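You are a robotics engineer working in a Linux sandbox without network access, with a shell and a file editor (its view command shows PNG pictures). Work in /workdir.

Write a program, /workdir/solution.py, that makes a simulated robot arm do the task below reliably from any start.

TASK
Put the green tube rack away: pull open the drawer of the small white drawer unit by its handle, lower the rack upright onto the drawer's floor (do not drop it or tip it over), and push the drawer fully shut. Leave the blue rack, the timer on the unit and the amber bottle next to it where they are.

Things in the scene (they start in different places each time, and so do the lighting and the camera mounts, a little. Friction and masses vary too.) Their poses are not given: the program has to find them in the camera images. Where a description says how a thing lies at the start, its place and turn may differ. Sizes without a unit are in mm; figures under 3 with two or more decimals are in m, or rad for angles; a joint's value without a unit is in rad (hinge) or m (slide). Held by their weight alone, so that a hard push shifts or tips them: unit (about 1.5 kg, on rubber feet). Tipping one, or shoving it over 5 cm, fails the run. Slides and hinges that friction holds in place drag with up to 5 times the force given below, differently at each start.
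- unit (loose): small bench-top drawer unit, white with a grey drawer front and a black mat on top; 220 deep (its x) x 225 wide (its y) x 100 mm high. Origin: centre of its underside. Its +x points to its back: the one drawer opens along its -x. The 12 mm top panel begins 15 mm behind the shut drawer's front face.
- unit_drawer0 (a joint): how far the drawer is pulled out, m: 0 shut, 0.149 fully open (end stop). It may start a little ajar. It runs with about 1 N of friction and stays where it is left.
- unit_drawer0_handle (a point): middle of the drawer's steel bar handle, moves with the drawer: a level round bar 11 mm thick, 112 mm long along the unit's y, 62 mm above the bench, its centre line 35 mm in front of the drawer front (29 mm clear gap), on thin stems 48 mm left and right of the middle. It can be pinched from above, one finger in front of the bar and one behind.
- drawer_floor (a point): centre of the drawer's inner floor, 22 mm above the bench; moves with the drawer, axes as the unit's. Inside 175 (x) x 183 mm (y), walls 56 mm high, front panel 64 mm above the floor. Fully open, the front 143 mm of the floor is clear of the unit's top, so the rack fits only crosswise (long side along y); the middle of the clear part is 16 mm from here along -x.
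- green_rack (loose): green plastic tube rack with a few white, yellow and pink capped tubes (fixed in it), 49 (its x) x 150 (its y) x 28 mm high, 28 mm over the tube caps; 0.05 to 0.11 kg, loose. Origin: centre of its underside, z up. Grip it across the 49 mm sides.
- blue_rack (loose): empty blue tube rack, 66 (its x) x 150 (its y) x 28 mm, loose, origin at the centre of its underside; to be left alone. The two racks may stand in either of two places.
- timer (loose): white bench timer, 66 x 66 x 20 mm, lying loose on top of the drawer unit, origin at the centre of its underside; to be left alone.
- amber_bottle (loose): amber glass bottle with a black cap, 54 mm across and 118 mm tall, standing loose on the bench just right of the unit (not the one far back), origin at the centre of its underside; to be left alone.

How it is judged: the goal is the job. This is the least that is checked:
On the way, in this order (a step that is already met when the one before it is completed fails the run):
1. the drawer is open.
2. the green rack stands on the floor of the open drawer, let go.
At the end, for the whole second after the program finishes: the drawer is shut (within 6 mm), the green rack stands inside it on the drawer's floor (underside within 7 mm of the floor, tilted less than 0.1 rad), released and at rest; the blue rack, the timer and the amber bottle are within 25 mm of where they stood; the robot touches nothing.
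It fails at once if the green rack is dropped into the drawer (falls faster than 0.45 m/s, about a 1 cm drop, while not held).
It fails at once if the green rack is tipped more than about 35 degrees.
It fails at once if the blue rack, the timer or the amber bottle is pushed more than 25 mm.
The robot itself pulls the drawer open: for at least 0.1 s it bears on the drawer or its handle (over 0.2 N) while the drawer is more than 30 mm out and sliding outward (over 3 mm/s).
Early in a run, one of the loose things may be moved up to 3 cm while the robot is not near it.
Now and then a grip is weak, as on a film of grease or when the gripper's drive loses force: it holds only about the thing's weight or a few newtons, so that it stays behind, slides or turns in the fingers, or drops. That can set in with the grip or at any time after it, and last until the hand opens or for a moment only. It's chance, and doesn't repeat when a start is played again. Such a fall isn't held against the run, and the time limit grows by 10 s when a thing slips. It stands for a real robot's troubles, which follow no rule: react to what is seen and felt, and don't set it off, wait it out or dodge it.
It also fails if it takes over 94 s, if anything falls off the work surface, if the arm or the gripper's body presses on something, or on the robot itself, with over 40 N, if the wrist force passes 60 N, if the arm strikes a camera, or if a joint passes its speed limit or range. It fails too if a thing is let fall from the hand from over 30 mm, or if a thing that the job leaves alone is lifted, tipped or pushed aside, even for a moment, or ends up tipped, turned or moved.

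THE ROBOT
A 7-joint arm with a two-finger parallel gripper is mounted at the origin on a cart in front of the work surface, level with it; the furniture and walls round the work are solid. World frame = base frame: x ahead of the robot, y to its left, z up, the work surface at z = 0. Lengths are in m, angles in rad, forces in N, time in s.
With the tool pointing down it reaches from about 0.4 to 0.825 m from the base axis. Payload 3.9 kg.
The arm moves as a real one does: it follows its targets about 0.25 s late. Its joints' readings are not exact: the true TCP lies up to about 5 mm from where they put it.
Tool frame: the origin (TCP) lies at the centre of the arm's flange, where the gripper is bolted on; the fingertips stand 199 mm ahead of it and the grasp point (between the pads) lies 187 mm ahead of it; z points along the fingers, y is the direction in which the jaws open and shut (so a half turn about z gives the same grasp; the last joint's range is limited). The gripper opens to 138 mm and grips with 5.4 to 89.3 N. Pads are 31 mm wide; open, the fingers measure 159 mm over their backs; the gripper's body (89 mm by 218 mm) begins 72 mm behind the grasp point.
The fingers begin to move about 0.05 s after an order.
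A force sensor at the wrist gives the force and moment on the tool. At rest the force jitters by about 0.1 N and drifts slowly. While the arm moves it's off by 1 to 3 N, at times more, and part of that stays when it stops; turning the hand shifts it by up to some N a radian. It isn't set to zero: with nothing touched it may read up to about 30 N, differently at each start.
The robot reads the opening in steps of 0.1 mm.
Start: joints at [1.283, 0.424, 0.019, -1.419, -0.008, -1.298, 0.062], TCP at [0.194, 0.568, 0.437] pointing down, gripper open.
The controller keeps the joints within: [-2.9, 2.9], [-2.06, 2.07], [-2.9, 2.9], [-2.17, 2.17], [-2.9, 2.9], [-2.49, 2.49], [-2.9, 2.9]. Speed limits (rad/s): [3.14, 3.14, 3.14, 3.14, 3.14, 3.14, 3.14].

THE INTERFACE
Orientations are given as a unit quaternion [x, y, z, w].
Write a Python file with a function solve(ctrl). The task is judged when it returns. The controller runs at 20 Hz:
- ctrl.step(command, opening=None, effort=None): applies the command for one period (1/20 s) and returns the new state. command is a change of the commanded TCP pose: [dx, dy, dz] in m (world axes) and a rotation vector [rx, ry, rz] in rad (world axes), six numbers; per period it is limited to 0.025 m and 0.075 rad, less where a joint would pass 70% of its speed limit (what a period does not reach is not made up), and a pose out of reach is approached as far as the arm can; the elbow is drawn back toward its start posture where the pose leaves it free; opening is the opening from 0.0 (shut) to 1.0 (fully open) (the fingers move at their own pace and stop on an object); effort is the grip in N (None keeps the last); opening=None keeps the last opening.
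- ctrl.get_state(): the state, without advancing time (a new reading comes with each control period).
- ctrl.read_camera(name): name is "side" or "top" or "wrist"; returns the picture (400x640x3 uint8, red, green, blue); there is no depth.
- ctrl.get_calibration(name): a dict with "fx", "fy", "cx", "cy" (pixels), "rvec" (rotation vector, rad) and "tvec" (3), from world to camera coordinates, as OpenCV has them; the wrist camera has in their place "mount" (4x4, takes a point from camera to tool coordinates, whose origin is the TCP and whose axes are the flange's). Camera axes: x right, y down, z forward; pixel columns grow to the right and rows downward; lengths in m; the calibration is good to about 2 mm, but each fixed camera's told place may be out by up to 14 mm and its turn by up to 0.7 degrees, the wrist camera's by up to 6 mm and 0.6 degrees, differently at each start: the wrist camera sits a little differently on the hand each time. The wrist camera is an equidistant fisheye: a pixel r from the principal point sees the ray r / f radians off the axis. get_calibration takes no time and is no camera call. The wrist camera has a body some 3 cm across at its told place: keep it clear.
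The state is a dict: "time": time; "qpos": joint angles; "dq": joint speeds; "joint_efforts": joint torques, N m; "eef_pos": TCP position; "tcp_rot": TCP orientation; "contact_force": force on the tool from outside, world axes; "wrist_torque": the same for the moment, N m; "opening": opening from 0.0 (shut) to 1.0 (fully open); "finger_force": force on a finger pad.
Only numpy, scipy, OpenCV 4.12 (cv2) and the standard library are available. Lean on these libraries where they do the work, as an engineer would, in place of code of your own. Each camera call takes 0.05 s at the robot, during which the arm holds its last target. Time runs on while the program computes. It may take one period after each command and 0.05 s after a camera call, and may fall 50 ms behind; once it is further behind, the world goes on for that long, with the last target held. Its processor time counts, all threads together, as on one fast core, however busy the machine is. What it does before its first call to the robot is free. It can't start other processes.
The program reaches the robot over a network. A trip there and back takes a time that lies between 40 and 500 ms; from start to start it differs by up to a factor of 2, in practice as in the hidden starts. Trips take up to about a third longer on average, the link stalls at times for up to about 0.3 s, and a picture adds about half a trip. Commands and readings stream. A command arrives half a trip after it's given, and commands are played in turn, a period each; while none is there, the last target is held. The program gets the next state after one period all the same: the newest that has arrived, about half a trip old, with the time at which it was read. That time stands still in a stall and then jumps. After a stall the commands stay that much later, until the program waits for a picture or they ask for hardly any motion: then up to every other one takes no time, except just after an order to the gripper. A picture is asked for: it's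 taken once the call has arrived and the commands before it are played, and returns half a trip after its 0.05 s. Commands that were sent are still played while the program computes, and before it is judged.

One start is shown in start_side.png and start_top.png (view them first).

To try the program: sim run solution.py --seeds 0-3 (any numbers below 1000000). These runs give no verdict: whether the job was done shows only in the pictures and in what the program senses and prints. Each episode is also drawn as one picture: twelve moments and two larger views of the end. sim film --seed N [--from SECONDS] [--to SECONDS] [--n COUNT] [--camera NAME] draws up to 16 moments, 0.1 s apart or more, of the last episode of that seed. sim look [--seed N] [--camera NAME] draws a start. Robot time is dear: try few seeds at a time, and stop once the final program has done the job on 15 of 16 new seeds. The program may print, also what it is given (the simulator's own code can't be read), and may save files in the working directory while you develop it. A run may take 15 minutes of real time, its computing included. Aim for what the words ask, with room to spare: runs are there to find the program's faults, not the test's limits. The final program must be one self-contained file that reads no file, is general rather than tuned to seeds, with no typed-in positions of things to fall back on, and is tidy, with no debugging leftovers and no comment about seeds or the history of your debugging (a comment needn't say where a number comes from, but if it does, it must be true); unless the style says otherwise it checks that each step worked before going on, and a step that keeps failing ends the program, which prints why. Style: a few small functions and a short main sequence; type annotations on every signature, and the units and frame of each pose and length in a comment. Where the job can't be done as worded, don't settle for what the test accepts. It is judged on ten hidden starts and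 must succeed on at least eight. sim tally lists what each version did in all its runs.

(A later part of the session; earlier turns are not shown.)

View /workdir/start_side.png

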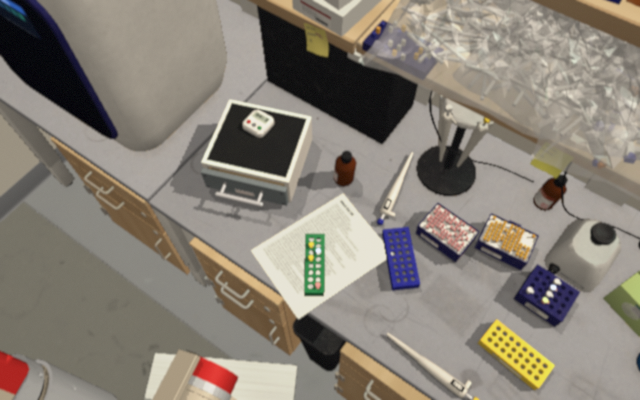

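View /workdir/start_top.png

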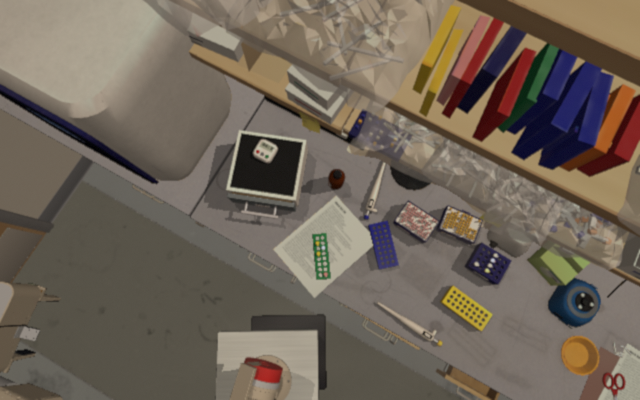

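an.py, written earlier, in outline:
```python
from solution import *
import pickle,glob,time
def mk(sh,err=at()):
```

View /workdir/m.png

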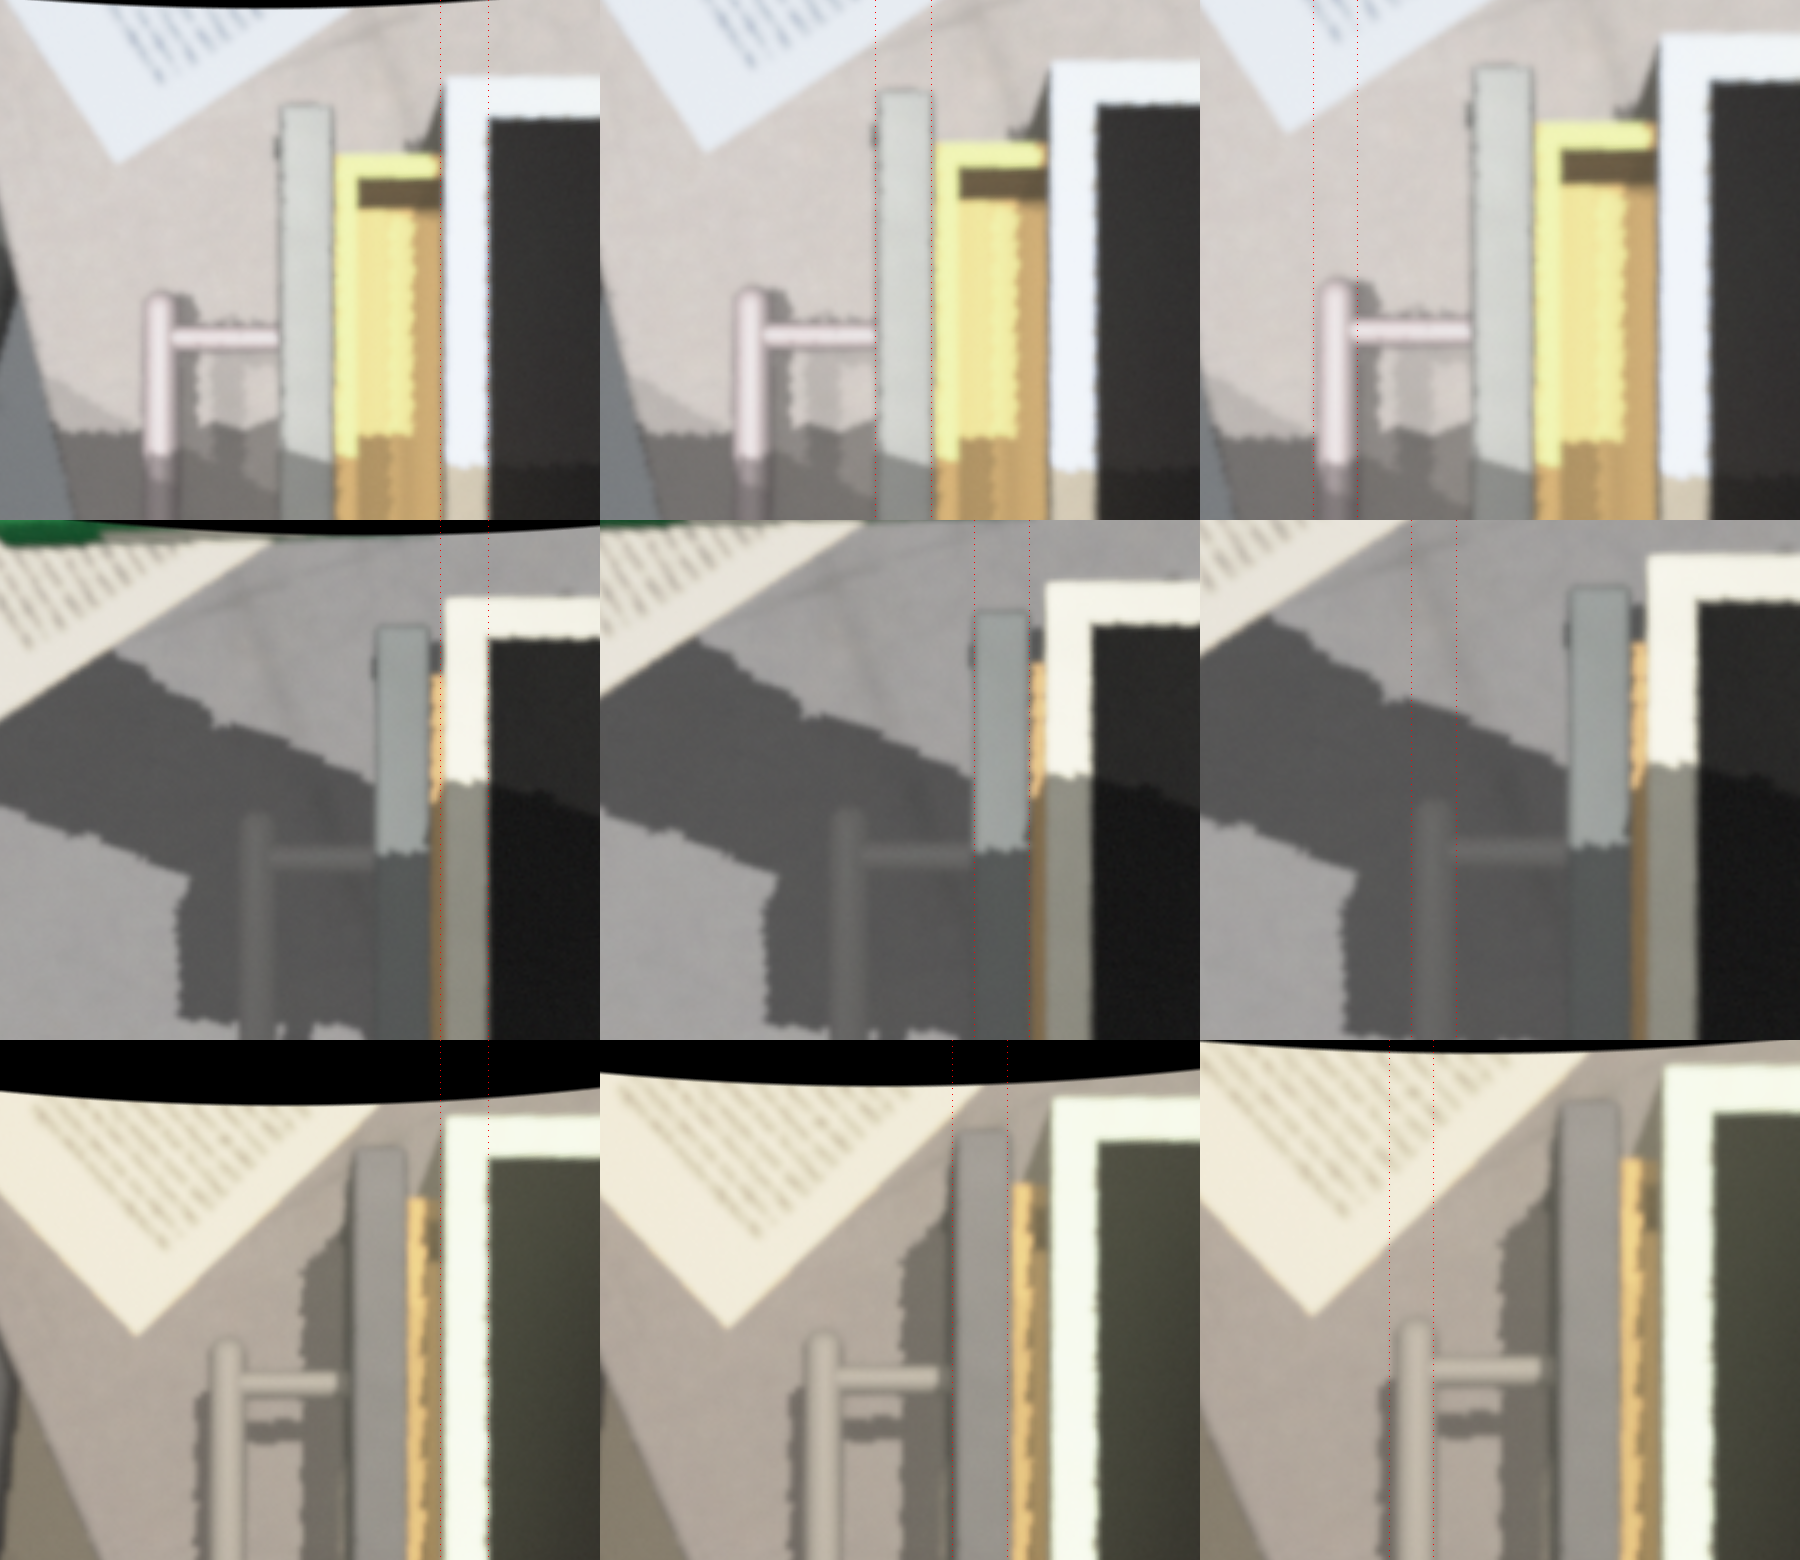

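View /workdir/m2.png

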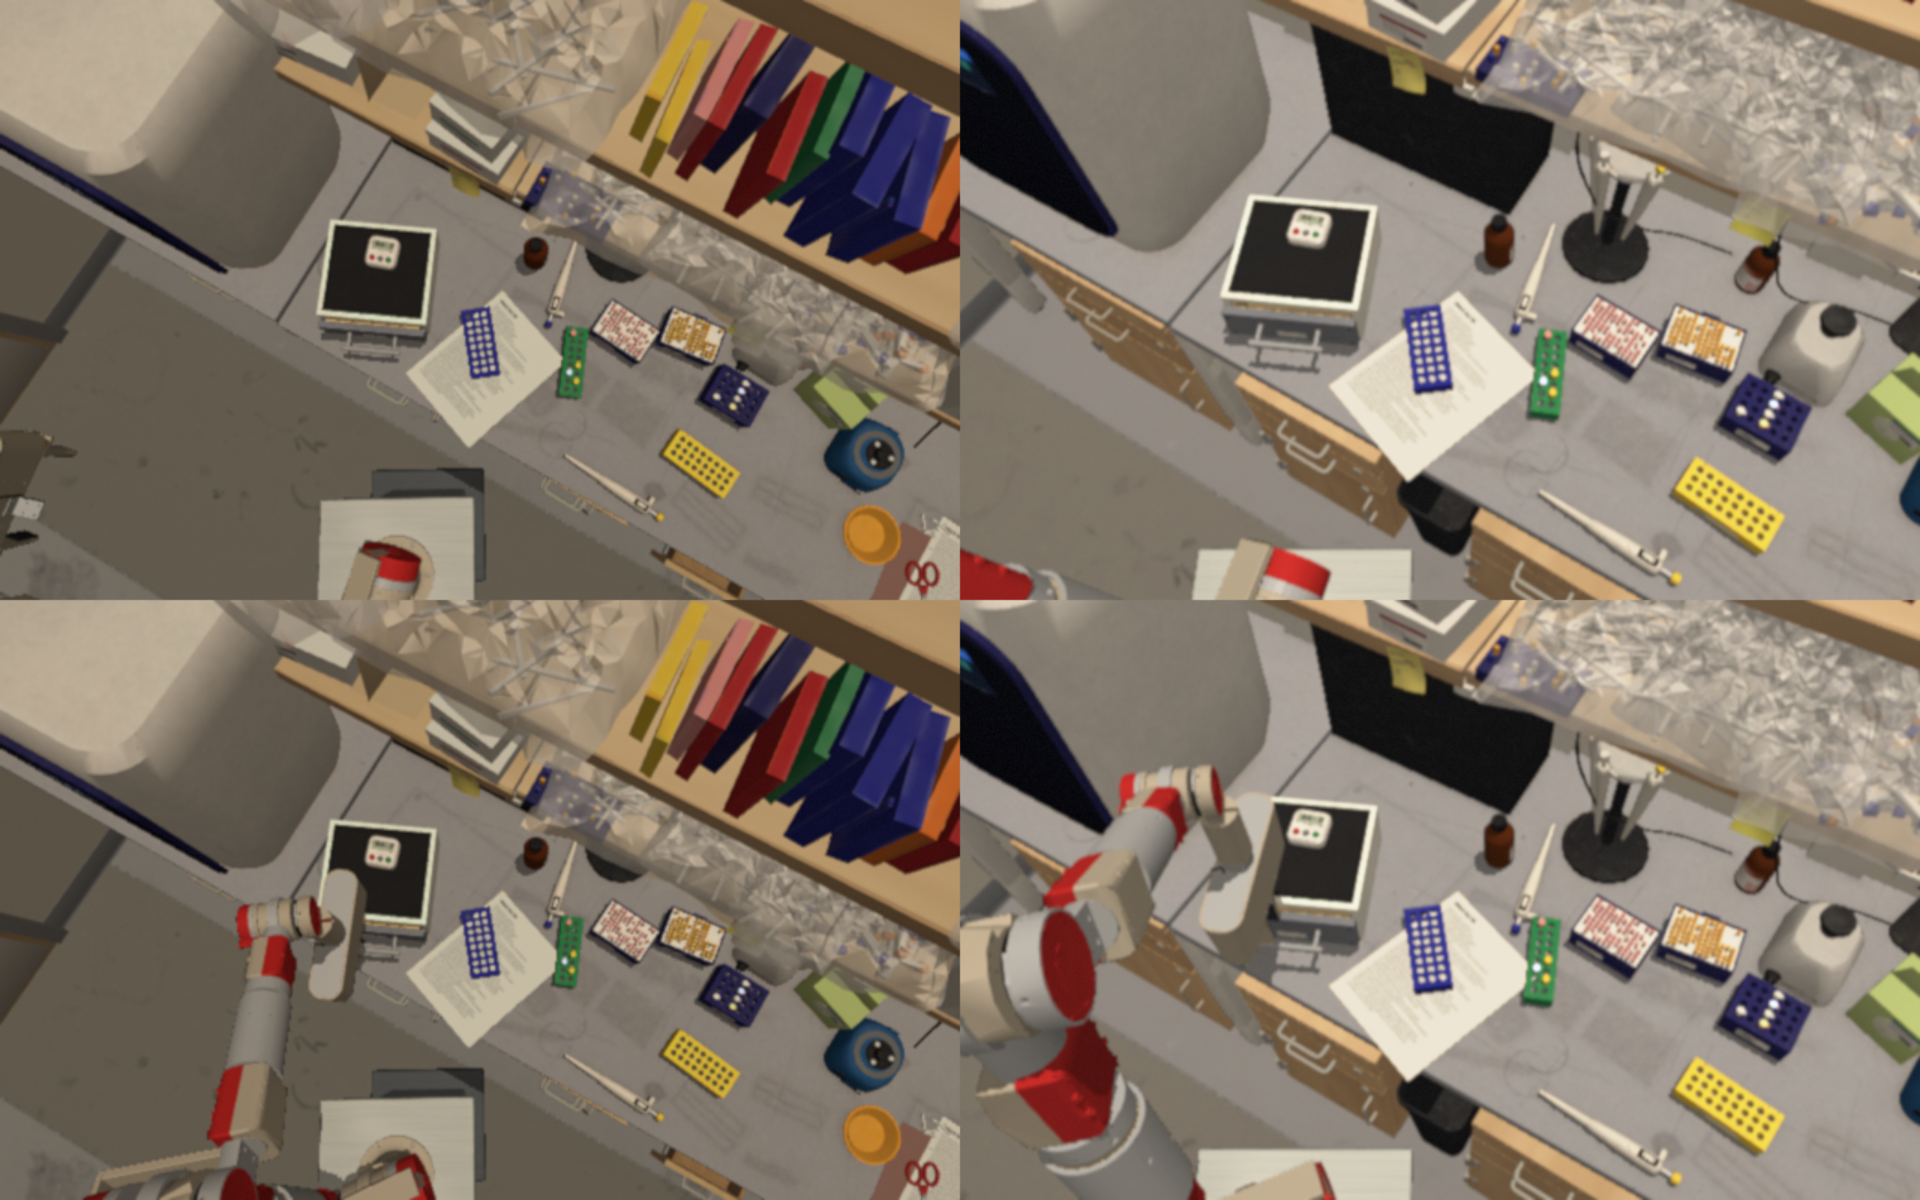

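```bash
cd /workdir; sed -i 's/MAT_HALF = .*/MAT_HALF = np.array([0.092, 0.102])/' solution.py; python3 an.py
python3 - <<'E'
from an import *
sh=pickle.load(open(sorted(glob.glob('data/p_*'))[-1],'rb'))[1]
def tri(a,b):
    A=0;B=0
    for v,(u,w) in zip((mk(sh[0]),mk(sh[1])),(a,b)):
        c=v.calibration;r=v.camera.rotation.apply([(u-c['cx'])/c['fx'],(w-c['cy'])/c['fy'],1]);r/=np.linalg.norm(r);M=np.eye(3)-np.outer(r,r);A=A+M;B=B+M@v.camera.translation
    return np.linalg.solve(A,B)
print('note',tri((310,122),(298,50)),'bag',tri((349,150),(332,62)))
E
cat > wrap.txt <<'E'

_solve=solve
def solve(ctrl):
    import pickle
    log=[];shots=[]
    class C:
        get_state=staticmethod(ctrl.get_state);get_calibration=staticmethod(ctrl.get_calibration)
        def step(s,*a,**k):
            r=ctrl.step(*a,**k);log.append(dict(r,cmd=a));return r
        def read_camera(s,n):
            im=ctrl.read_camera(n);shots.append((n,im,ctrl.get_calibration(n),ctrl.get_state()));return im
    try:_solve(C())
    finally:
        fn='data/r_%d.pkl'%(int(abs(ctrl.get_calibration('top')['tvec'][0])*1e6));print(fn,'q4min',min(s['qpos'][3] for s in log),'q7',max(abs(s['qpos'][6]) for s in log))
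        pickle.dump((log,shots),open(fn,'wb'))
E
cat solution.py wrap.txt > dev.py; sim run dev.py --seeds 1
```

```text
top (array([0.5295, 0.0613, 0.    ]), -0.279) (array([ 0.3325, -0.3313,  0.    ]), -2.251) 0.3025388270000001
(array([0.5407, 0.0643, 0.    ]), -0.273) [ 0.0016  0.0032 -0.0022] [0.0042 0.0008 0.0001] 0.413133357
(array([0.5406, 0.0637, 0.    ]), -0.272) [-0.  0. -0.] [0.02750000000000003, 0.028500000000000032, 0.02650000000000003]
[(array([ 0.3671, -0.345 ,  0.    ]), -2.237), (array([ 0.3686, -0.3429,  0.    ]), -2.236)] [(0.14698535203933716, 0.046785932034254074)]
top (array([0.6025, 0.0287, 0.    ]), -0.314) (array([ 0.4679, -0.1073,  0.    ]), -0.335) 0.31925917800000025
(array([0.5901, 0.033 , 0.    ]), -0.288) [-0.0007 -0.0022  0.0032] [0.0031 0.0047 0.001 ] 0.426623282
(array([0.5894, 0.0327, 0.    ]), -0.288) [ 0.      0.0001 -0.0005] [0.0, 0.003500000000000011, 0.00250000000000001]
[(array([ 0.4653, -0.1209,  0.    ]), -0.329), (array([ 0.4651, -0.1214,  0.    ]), -0.33)] [(0.04637650400400162, 0.1473982036113739)]
top (array([0.5021, 0.0587, 0.    ]), -0.105) (array([ 0.416 , -0.3595,  0.    ]), -0.154) 0.30220547899999994
(array([0.5138, 0.0451, 0.    ]), -0.102) [ 0.0049 -0.0028  0.0024] [0.006  0.0055 0.001 ] 0.4219621769999997
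(array([0.5142, 0.0454, 0.    ]), -0.102) [-0.     -0.0001  0.0005] [0.008000000000000014, 0.008500000000000014, 0.009500000000000015]
[(array([ 0.4565, -0.3688,  0.    ]), -0.143), (array([ 0.4561, -0.3688,  0.    ]), -0.142)] [(0.04624249413609505, 0.1464107781648636)]
note [ 0.64604459 -0.16079184  0.45907474] bag [ 0.55672981 -0.23473829  0.52053404]
seed 1: ran (52.85 s, 1.68 s of it while the program computed)
  peaks (forces smoothed over 0.04 s; joint_speed as a share of its limit): {'wrist_N': 18.7, 'joint_speed': 0.58}
  printed:
    DBG mount [ 0.0061 -0.0024  0.0023] [ 0.0023 -0.0002 -0.0002]
    DBG inspect 10.4667 [0.5126 0.0461 0.    ] -0.101 0.008000000000000014
    DBG inspect 21.1 [0.5129 0.0457 0.    ] -0.102 0.14400000000000013
    DBG rack 25.5667 [ 0.4545 -0.3683  0.    ] -0.1433403846157706
    DBG grip 0.0 0.09558176587940279 0.09558176587940279
    DBG set down [-0.00065659 -0.0002371  -0.00089274]
    DBG placed [0.0002 0.0007 0.    ] 0.0022009036718591106
    DBG pushed 8.656221092306904e-05
    DBG inspect 51.5167 [0.5134 0.0454 0.    ] -0.103 0.0
    Done: the green rack is in the drawer and the drawer is shut.
    data/r_174888.pkl q4min -2.131085691309988 q7 1.9617049344288573
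seed 1 drawn, picture: /workdir/pics/film_6_1.png
1 run
```

View /workdir/pics/film_6_1.png

```bash
cd /workdir; cat > sh.py <<'E'
from an import *
log,sh=pickle.load(open(sorted(glob.glob('data/p_*'))[1],'rb'))
u,e=fit_unit([mk(sh[2]),mk(sh[3])])
vs=[]
for i in (0,1):
    v=mk(sh[i]);p=spot_unit(v)*at(*TOP_CENTRE);d=(u*at(*TOP_CENTRE)).translation-p.translation;print(d)
    vs.append(v._replace(camera=at(*d)*v.camera))
F=at(yaw=np.radians(-30));rows=[]
for v in vs:
  row=[]
  for z in (.38,.44,.50,.56):
    o=sample(v,F,grid(np.arange(.5,.8,.000666),np.arange(.4,-.2,-.000666),z));o[::4,::75]=255;o[::75,::4]=255;row.append(o)
  rows.append(np.hstack(row))
cv2.imwrite('m.png',np.vstack(rows)[...,::-1])
E
python3 sh.py
cat > tr.py <<'E'
from an import *
import sys
log,sh=pickle.load(open(sys.argv[1],'rb'));a,b,k=float(sys.argv[2]),float(sys.argv[3]),int(sys.argv[4])
L=[s for s in log if a<=s['time']<=b]
for s in L[::k]:
    h=Pose.from_components(s['eef_pos'],Rotation.from_quat(s['tcp_rot']))*TCP_IN_HAND.inv()
    print('%.2f'%s['time'],(h.translation*1000).round(1),(s['contact_force']-L[0]['contact_force']).round(1),'%.1f %.1f'%(s['opening']*138,s['finger_force']))
E
python3 tr.py data/r_174888.pkl 12.5 19 4; echo; python3 tr.py data/r_174888.pkl 34.5 40 3;echo; python3 tr.py data/r_174888.pkl 44 50 3
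```

View /workdir/m.png

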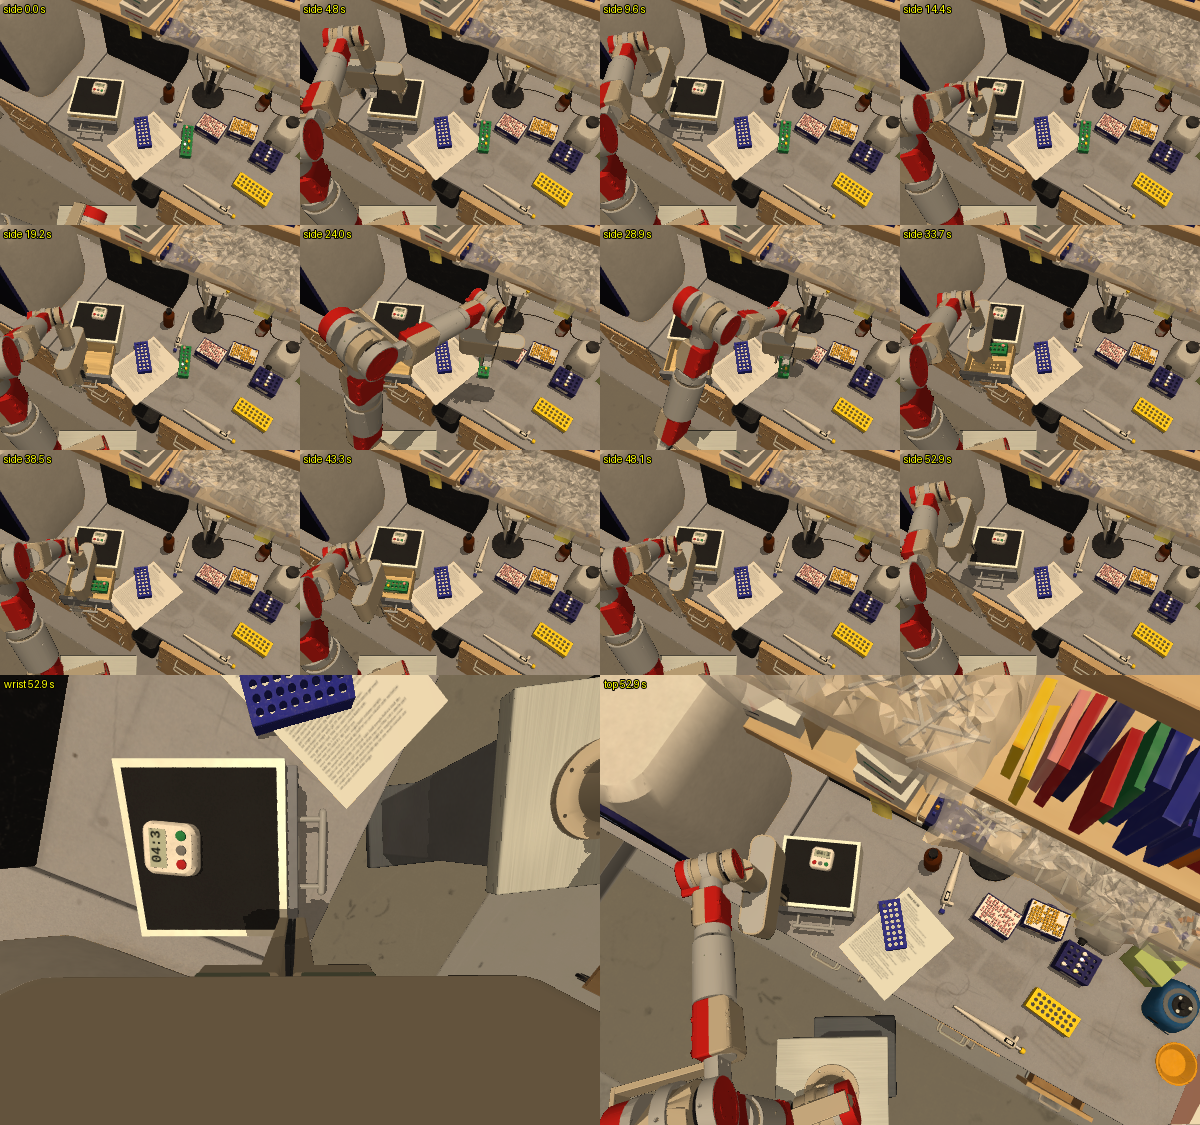

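```text
[-0.01161815  0.00687358  0.        ]
[0.01838185 0.00087358 0.        ]
12.52 [456.1  52.3 114.9] [0. 0. 0.] 28.0 0.0
12.72 [454.8  51.6 110.7] [ 0.  -0.5 -0.4] 28.0 0.0
12.92 [454.4  51.5 109.5] [ 0.5 -0.1 -0.7] 28.0 0.0
13.12 [454.3  51.4 108.8] [ 0.4 -0.  -0.5] 28.0 0.0
13.32 [454.4  50.5 103.8] [ 1.   0.1 -0.6] 28.0 0.0
13.51 [454.4  51.2  92.7] [ 0.4 -0.2 -0.5] 28.0 0.0
13.71 [454.3  51.6  78.4] [ 0.2 -0.1 -1.4] 28.0 0.0
13.92 [454.3  51.7  66. ] [ 0.1 -0.3 -1.3] 28.0 0.0
14.11 [454.3  51.8  60.8] [ 0.6 -0.4 -0.9] 28.0 0.0
14.32 [454.3  51.8  59.5] [ 0.4 -0.2 -0.9] 28.0 0.0
14.52 [455.3  51.8  59.3] [ 0.2  0.3 -1.1] 10.7 15.0
14.71 [455.3  51.8  59.3] [ 0.4  0.  -0.8] 10.7 15.0
14.92 [455.3  51.8  59.3] [ 0.5  0.1 -0.9] 10.7 15.0
15.11 [455.2  51.8  59.1] [0.6 0.1 4.3] 10.7 15.0
15.32 [453.2  52.   58.9] [ 2.6  0.3 14.6] 10.7 15.0
15.51 [447.2  52.7  58.8] [ 2.8 -0.7 15.4] 10.7 15.0
15.71 [437.6  53.7  58.4] [ 1.5 -1.2 13.1] 10.7 15.0
15.91 [427.5  54.8  58.1] [ 2.3 -1.2 11. ] 10.7 15.0
16.12 [413.8  56.3  57.7] [ 1.2 -2.6  8.9] 10.7 15.0
16.32 [399.5  57.8  57.4] [ 2.8 -1.3  8.3] 10.7 15.0
16.52 [383.9  59.5  57.5] [ 1.7 -1.8  6.3] 10.7 15.0
16.72 [369.3  60.9  58.6] [ 2.2 -0.2  4.7] 10.7 15.0
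16.92 [353.1  62.6  58.9] [ 3.  -0.1 -1.2] 10.7 15.0
17.12 [339.8  64.   59. ] [ 2.5  0.3 -1.8] 10.7 15.0
17.32 [329.5  65.   59. ] [ 3.1 -0.1 -2.3] 10.7 15.0
17.52 [322.3  65.7  59. ] [ 3.   0.4 -2.1] 10.7 15.0
17.71 [318.4  66.1  59. ] [ 2.7  0.7 -2.7] 10.7 15.0
17.92 [317.2  66.2  59.1] [ 2.8  0.8 -2.4] 10.7 15.0
18.12 [314.8  65.7  59.3] [ 0.9 -0.3 -1. ] 22.1 0.0
18.32 [314.8  65.7  59.3] [ 1.  -0.4 -0.9] 23.9 0.0
18.51 [315.5  65.7  59.2] [ 0.5 -0.3 -0.7] 23.9 0.0
18.71 [314.7  65.1  59.6] [ 1.2 -1.2 -1.7] 23.9 0.0
18.92 [320.6  66.4  76.6] [ 0.9 -0.6 -0.8] 23.9 0.0

34.50 [444.   52.6 149. ] [0. 0. 0.] 47.8 30.0
34.66 [443.6  51.7 139.5] [-0.4 -0.2 -0.8] 47.8 30.0
34.80 [443.7  52.  135.9] [-0.5 -0.6 -0.6] 47.8 30.0
34.96 [443.7  52.2 134.7] [-0.3 -0.4 -0.4] 47.8 30.0
35.09 [443.7  52.3 134.4] [-0.4 -0.3 -0.3] 47.8 30.0
35.25 [443.7  52.5 134.2] [-0.5 -0.2 -0.3] 47.8 30.0
35.41 [443.8  52.5 133.8] [-0.3  0.2  0.1] 47.8 30.0
35.55 [443.8  52.4 130. ] [-0.2 -0.4 -0.2] 47.8 30.0
35.70 [443.8  52.5 120.9] [-0.2 -0.8  1.2] 47.8 30.0
35.85 [443.8  52.5 107.6] [-0.2  0.4 -0.4] 47.8 30.0
36.01 [443.8  52.6  91.5] [-1.3 -0.5 -0.6] 47.8 30.0
36.15 [443.7  52.5  78. ] [-0.8  0.1 -1.3] 47.8 30.0
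36.30 [443.6  52.5  67.6] [-0.6 -0.2 -0.9] 47.8 30.0
36.46 [443.7  52.5  62.4] [-0.5 -0.6 -0.3] 47.8 30.0
36.61 [443.8  52.5  60.9] [-0.6 -0.3 -0.7] 47.8 30.0
36.76 [443.7  52.5  60.4] [-0.4 -0.4 -0.5] 47.8 30.0
36.90 [443.7  52.5  60.2] [-0.6 -0.6 -0.5] 47.8 30.0
37.05 [443.7  52.5  59.6] [-0.6 -0.6 -0.2] 47.8 30.0
37.20 [443.7  52.5  58.6] [-0.2 -0.2 -0.6] 47.8 30.0
37.36 [443.7  52.5  56.9] [-0.4  0.  -0.3] 47.8 30.0
37.50 [443.7  52.5  55. ] [-0.1  0.2 -0.3] 47.8 30.0
37.66 [443.6  52.5  52.5] [-0.2 -0.2 -0.5] 47.8 30.0
37.81 [443.7  52.5  49.9] [-0.5 -0.1 -0.2] 47.8 30.0
37.95 [443.7  52.5  47.3] [-0.9  0.3 -0.2] 47.8 30.0
38.11 [443.7  52.4  44.4] [-0.9 -0.4  1.2] 47.8 30.0
38.26 [443.4  52.5  43.4] [-1.7 -0.1 12.2] 47.8 30.0
38.40 [442.7  52.5  40.9] [-0.2 -0.5 -0.9] 53.8 0.0
38.55 [442.5  52.5  41.1] [-0.1 -0.2  0.2] 69.2 0.0
38.70 [442.6  52.5  41.1] [-0.2 -0.2  1. ] 69.9 0.0
38.86 [442.2  52.5  41. ] [-0.3 -0.1  0. ] 70.0 0.0
39.01 [442.3  52.5  42. ] [-0.5 -0.   0.5] 70.0 0.0
39.16 [441.9  52.6  43.5] [-0.6  0.1  0.1] 70.0 0.0
39.31 [438.9  52.3  50.5] [-1.9  0.3 -0.6] 70.0 0.0
39.46 [439.3  52.1  69.2] [-0.3  1.9 -0.3] 70.0 0.0
39.61 [441.9  52.6  94. ] [ 0.9 -0.1  0.9] 70.0 0.0
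39.75 [442.   52.6 118.1] [-0.1  0.7  1.3] 70.0 0.0
39.85 [442.   52.6 132.6] [-1.7 -0.2  1.1] 70.0 0.0

44.03 [290.3  67.6  89.7] [0. 0. 0.] 0.4 0.0
44.18 [290.5  68.   75.2] [ 0.4 -0.9 -0.1] 0.4 0.0
44.34 [289.7  67.9  63.5] [ 0.1 -0.7 -0.5] 0.4 0.0
44.48 [289.8  68.   58.7] [ 0.2 -0.8 -0.4] 0.4 0.0
44.64 [289.8  68.1  56.9] [ 0.4 -0.7 -0.7] 0.4 0.0
44.77 [289.9  68.1  56.4] [ 0.2 -0.8 -0.9] 0.4 0.0
44.94 [290.1  68.1  56.2] [ 0.2 -0.9 -0.5] 0.4 0.0
45.09 [291.1  68.   55.8] [-0.3 -0.8 -0.5] 0.4 0.0
45.24 [293.2  67.9  55. ] [-0.5 -0.6 -0.2] 0.4 0.0
45.39 [297.7  67.5  54.3] [-0.7 -0.5  0.1] 0.4 1.0
45.54 [306.2  66.7  54.1] [-1.4 -1.  -1.3] 0.4 0.7
45.69 [317.2  65.5  54.9] [-2.3 -0.8 -1.5] 0.4 0.8
45.84 [328.7  64.3  55.5] [-2.7 -0.8 -1.1] 0.4 0.8
45.98 [340.1  63.1  55.8] [-1.7 -1.5 -1.4] 0.4 0.8
46.13 [352.6  61.8  55.9] [-1.6  0.6 -1.6] 0.4 0.8
46.29 [366.   60.4  55.9] [-2.4 -0.2 -1.4] 0.4 0.8
46.43 [377.9  59.2  55.9] [-3.   0.7 -2.2] 0.4 0.8
46.58 [390.   57.8  56. ] [-3.2  0.1 -1.8] 0.4 0.8
46.74 [400.4  56.3  56.2] [-2.4 -0.5 -1.1] 0.4 1.1
46.88 [411.1  55.1  56.4] [-2.   0.2 -1.5] 0.4 0.8
47.04 [420.5  54.2  56.6] [-2.4 -0.2 -1.8] 0.4 0.9
47.18 [427.4  53.6  56.9] [-2.2 -0.9 -2.2] 0.4 0.8
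47.34 [433.   53.   57.3] [-2.  -1.  -1.3] 0.4 0.8
47.49 [436.   52.7  57.5] [-1.9 -0.8 -1.5] 0.4 0.8
47.63 [437.1  52.6  57.5] [-2.  -0.8 -1.6] 0.4 0.8
47.78 [438.   52.5  57.4] [-1.8 -0.5  1.7] 0.4 0.8
47.94 [438.   52.5  56.8] [-1.2 -0.4  1.2] 0.4 0.6
48.09 [438.   52.3  56.4] [-0.6 -0.4  0.8] 0.4 0.4
48.24 [438.8  52.3  56.2] [-1.9 -1.7  1.6] 0.4 0.9
48.38 [440.7  52.   56.2] [-2.1 -0.8  1.4] 0.4 0.9
48.53 [442.6  51.8  56.2] [-1.8 -1.4  1.8] 0.4 0.9
48.67 [444.9  51.6  56.2] [-2.4 -1.4  1.3] 0.4 0.9
48.83 [447.6  51.3  56.1] [-2.2 -1.3  1.6] 0.4 0.9
48.99 [447.7  51.3  56. ] [-7.5 -1.3  8.3] 0.4 3.7
49.13 [447.7  51.3  55.9] [-10.6  -2.   12.3] 0.4 5.4
49.29 [447.7  51.3  55.9] [-12.2  -1.7  14.1] 0.4 6.2
49.44 [447.7  51.5  55.2] [-7.7 -1.5  8.1] 0.4 4.0
49.59 [447.4  52.   53.9] [-0.4 -0.6 -0.6] 0.4 0.0
49.73 [436.7  52.5  57.6] [-1.5 -1.7 -2. ] 0.4 0.0
49.88 [429.7  52.8  79.8] [-0.8  0.5 -1.7] 0.4 0.0
```

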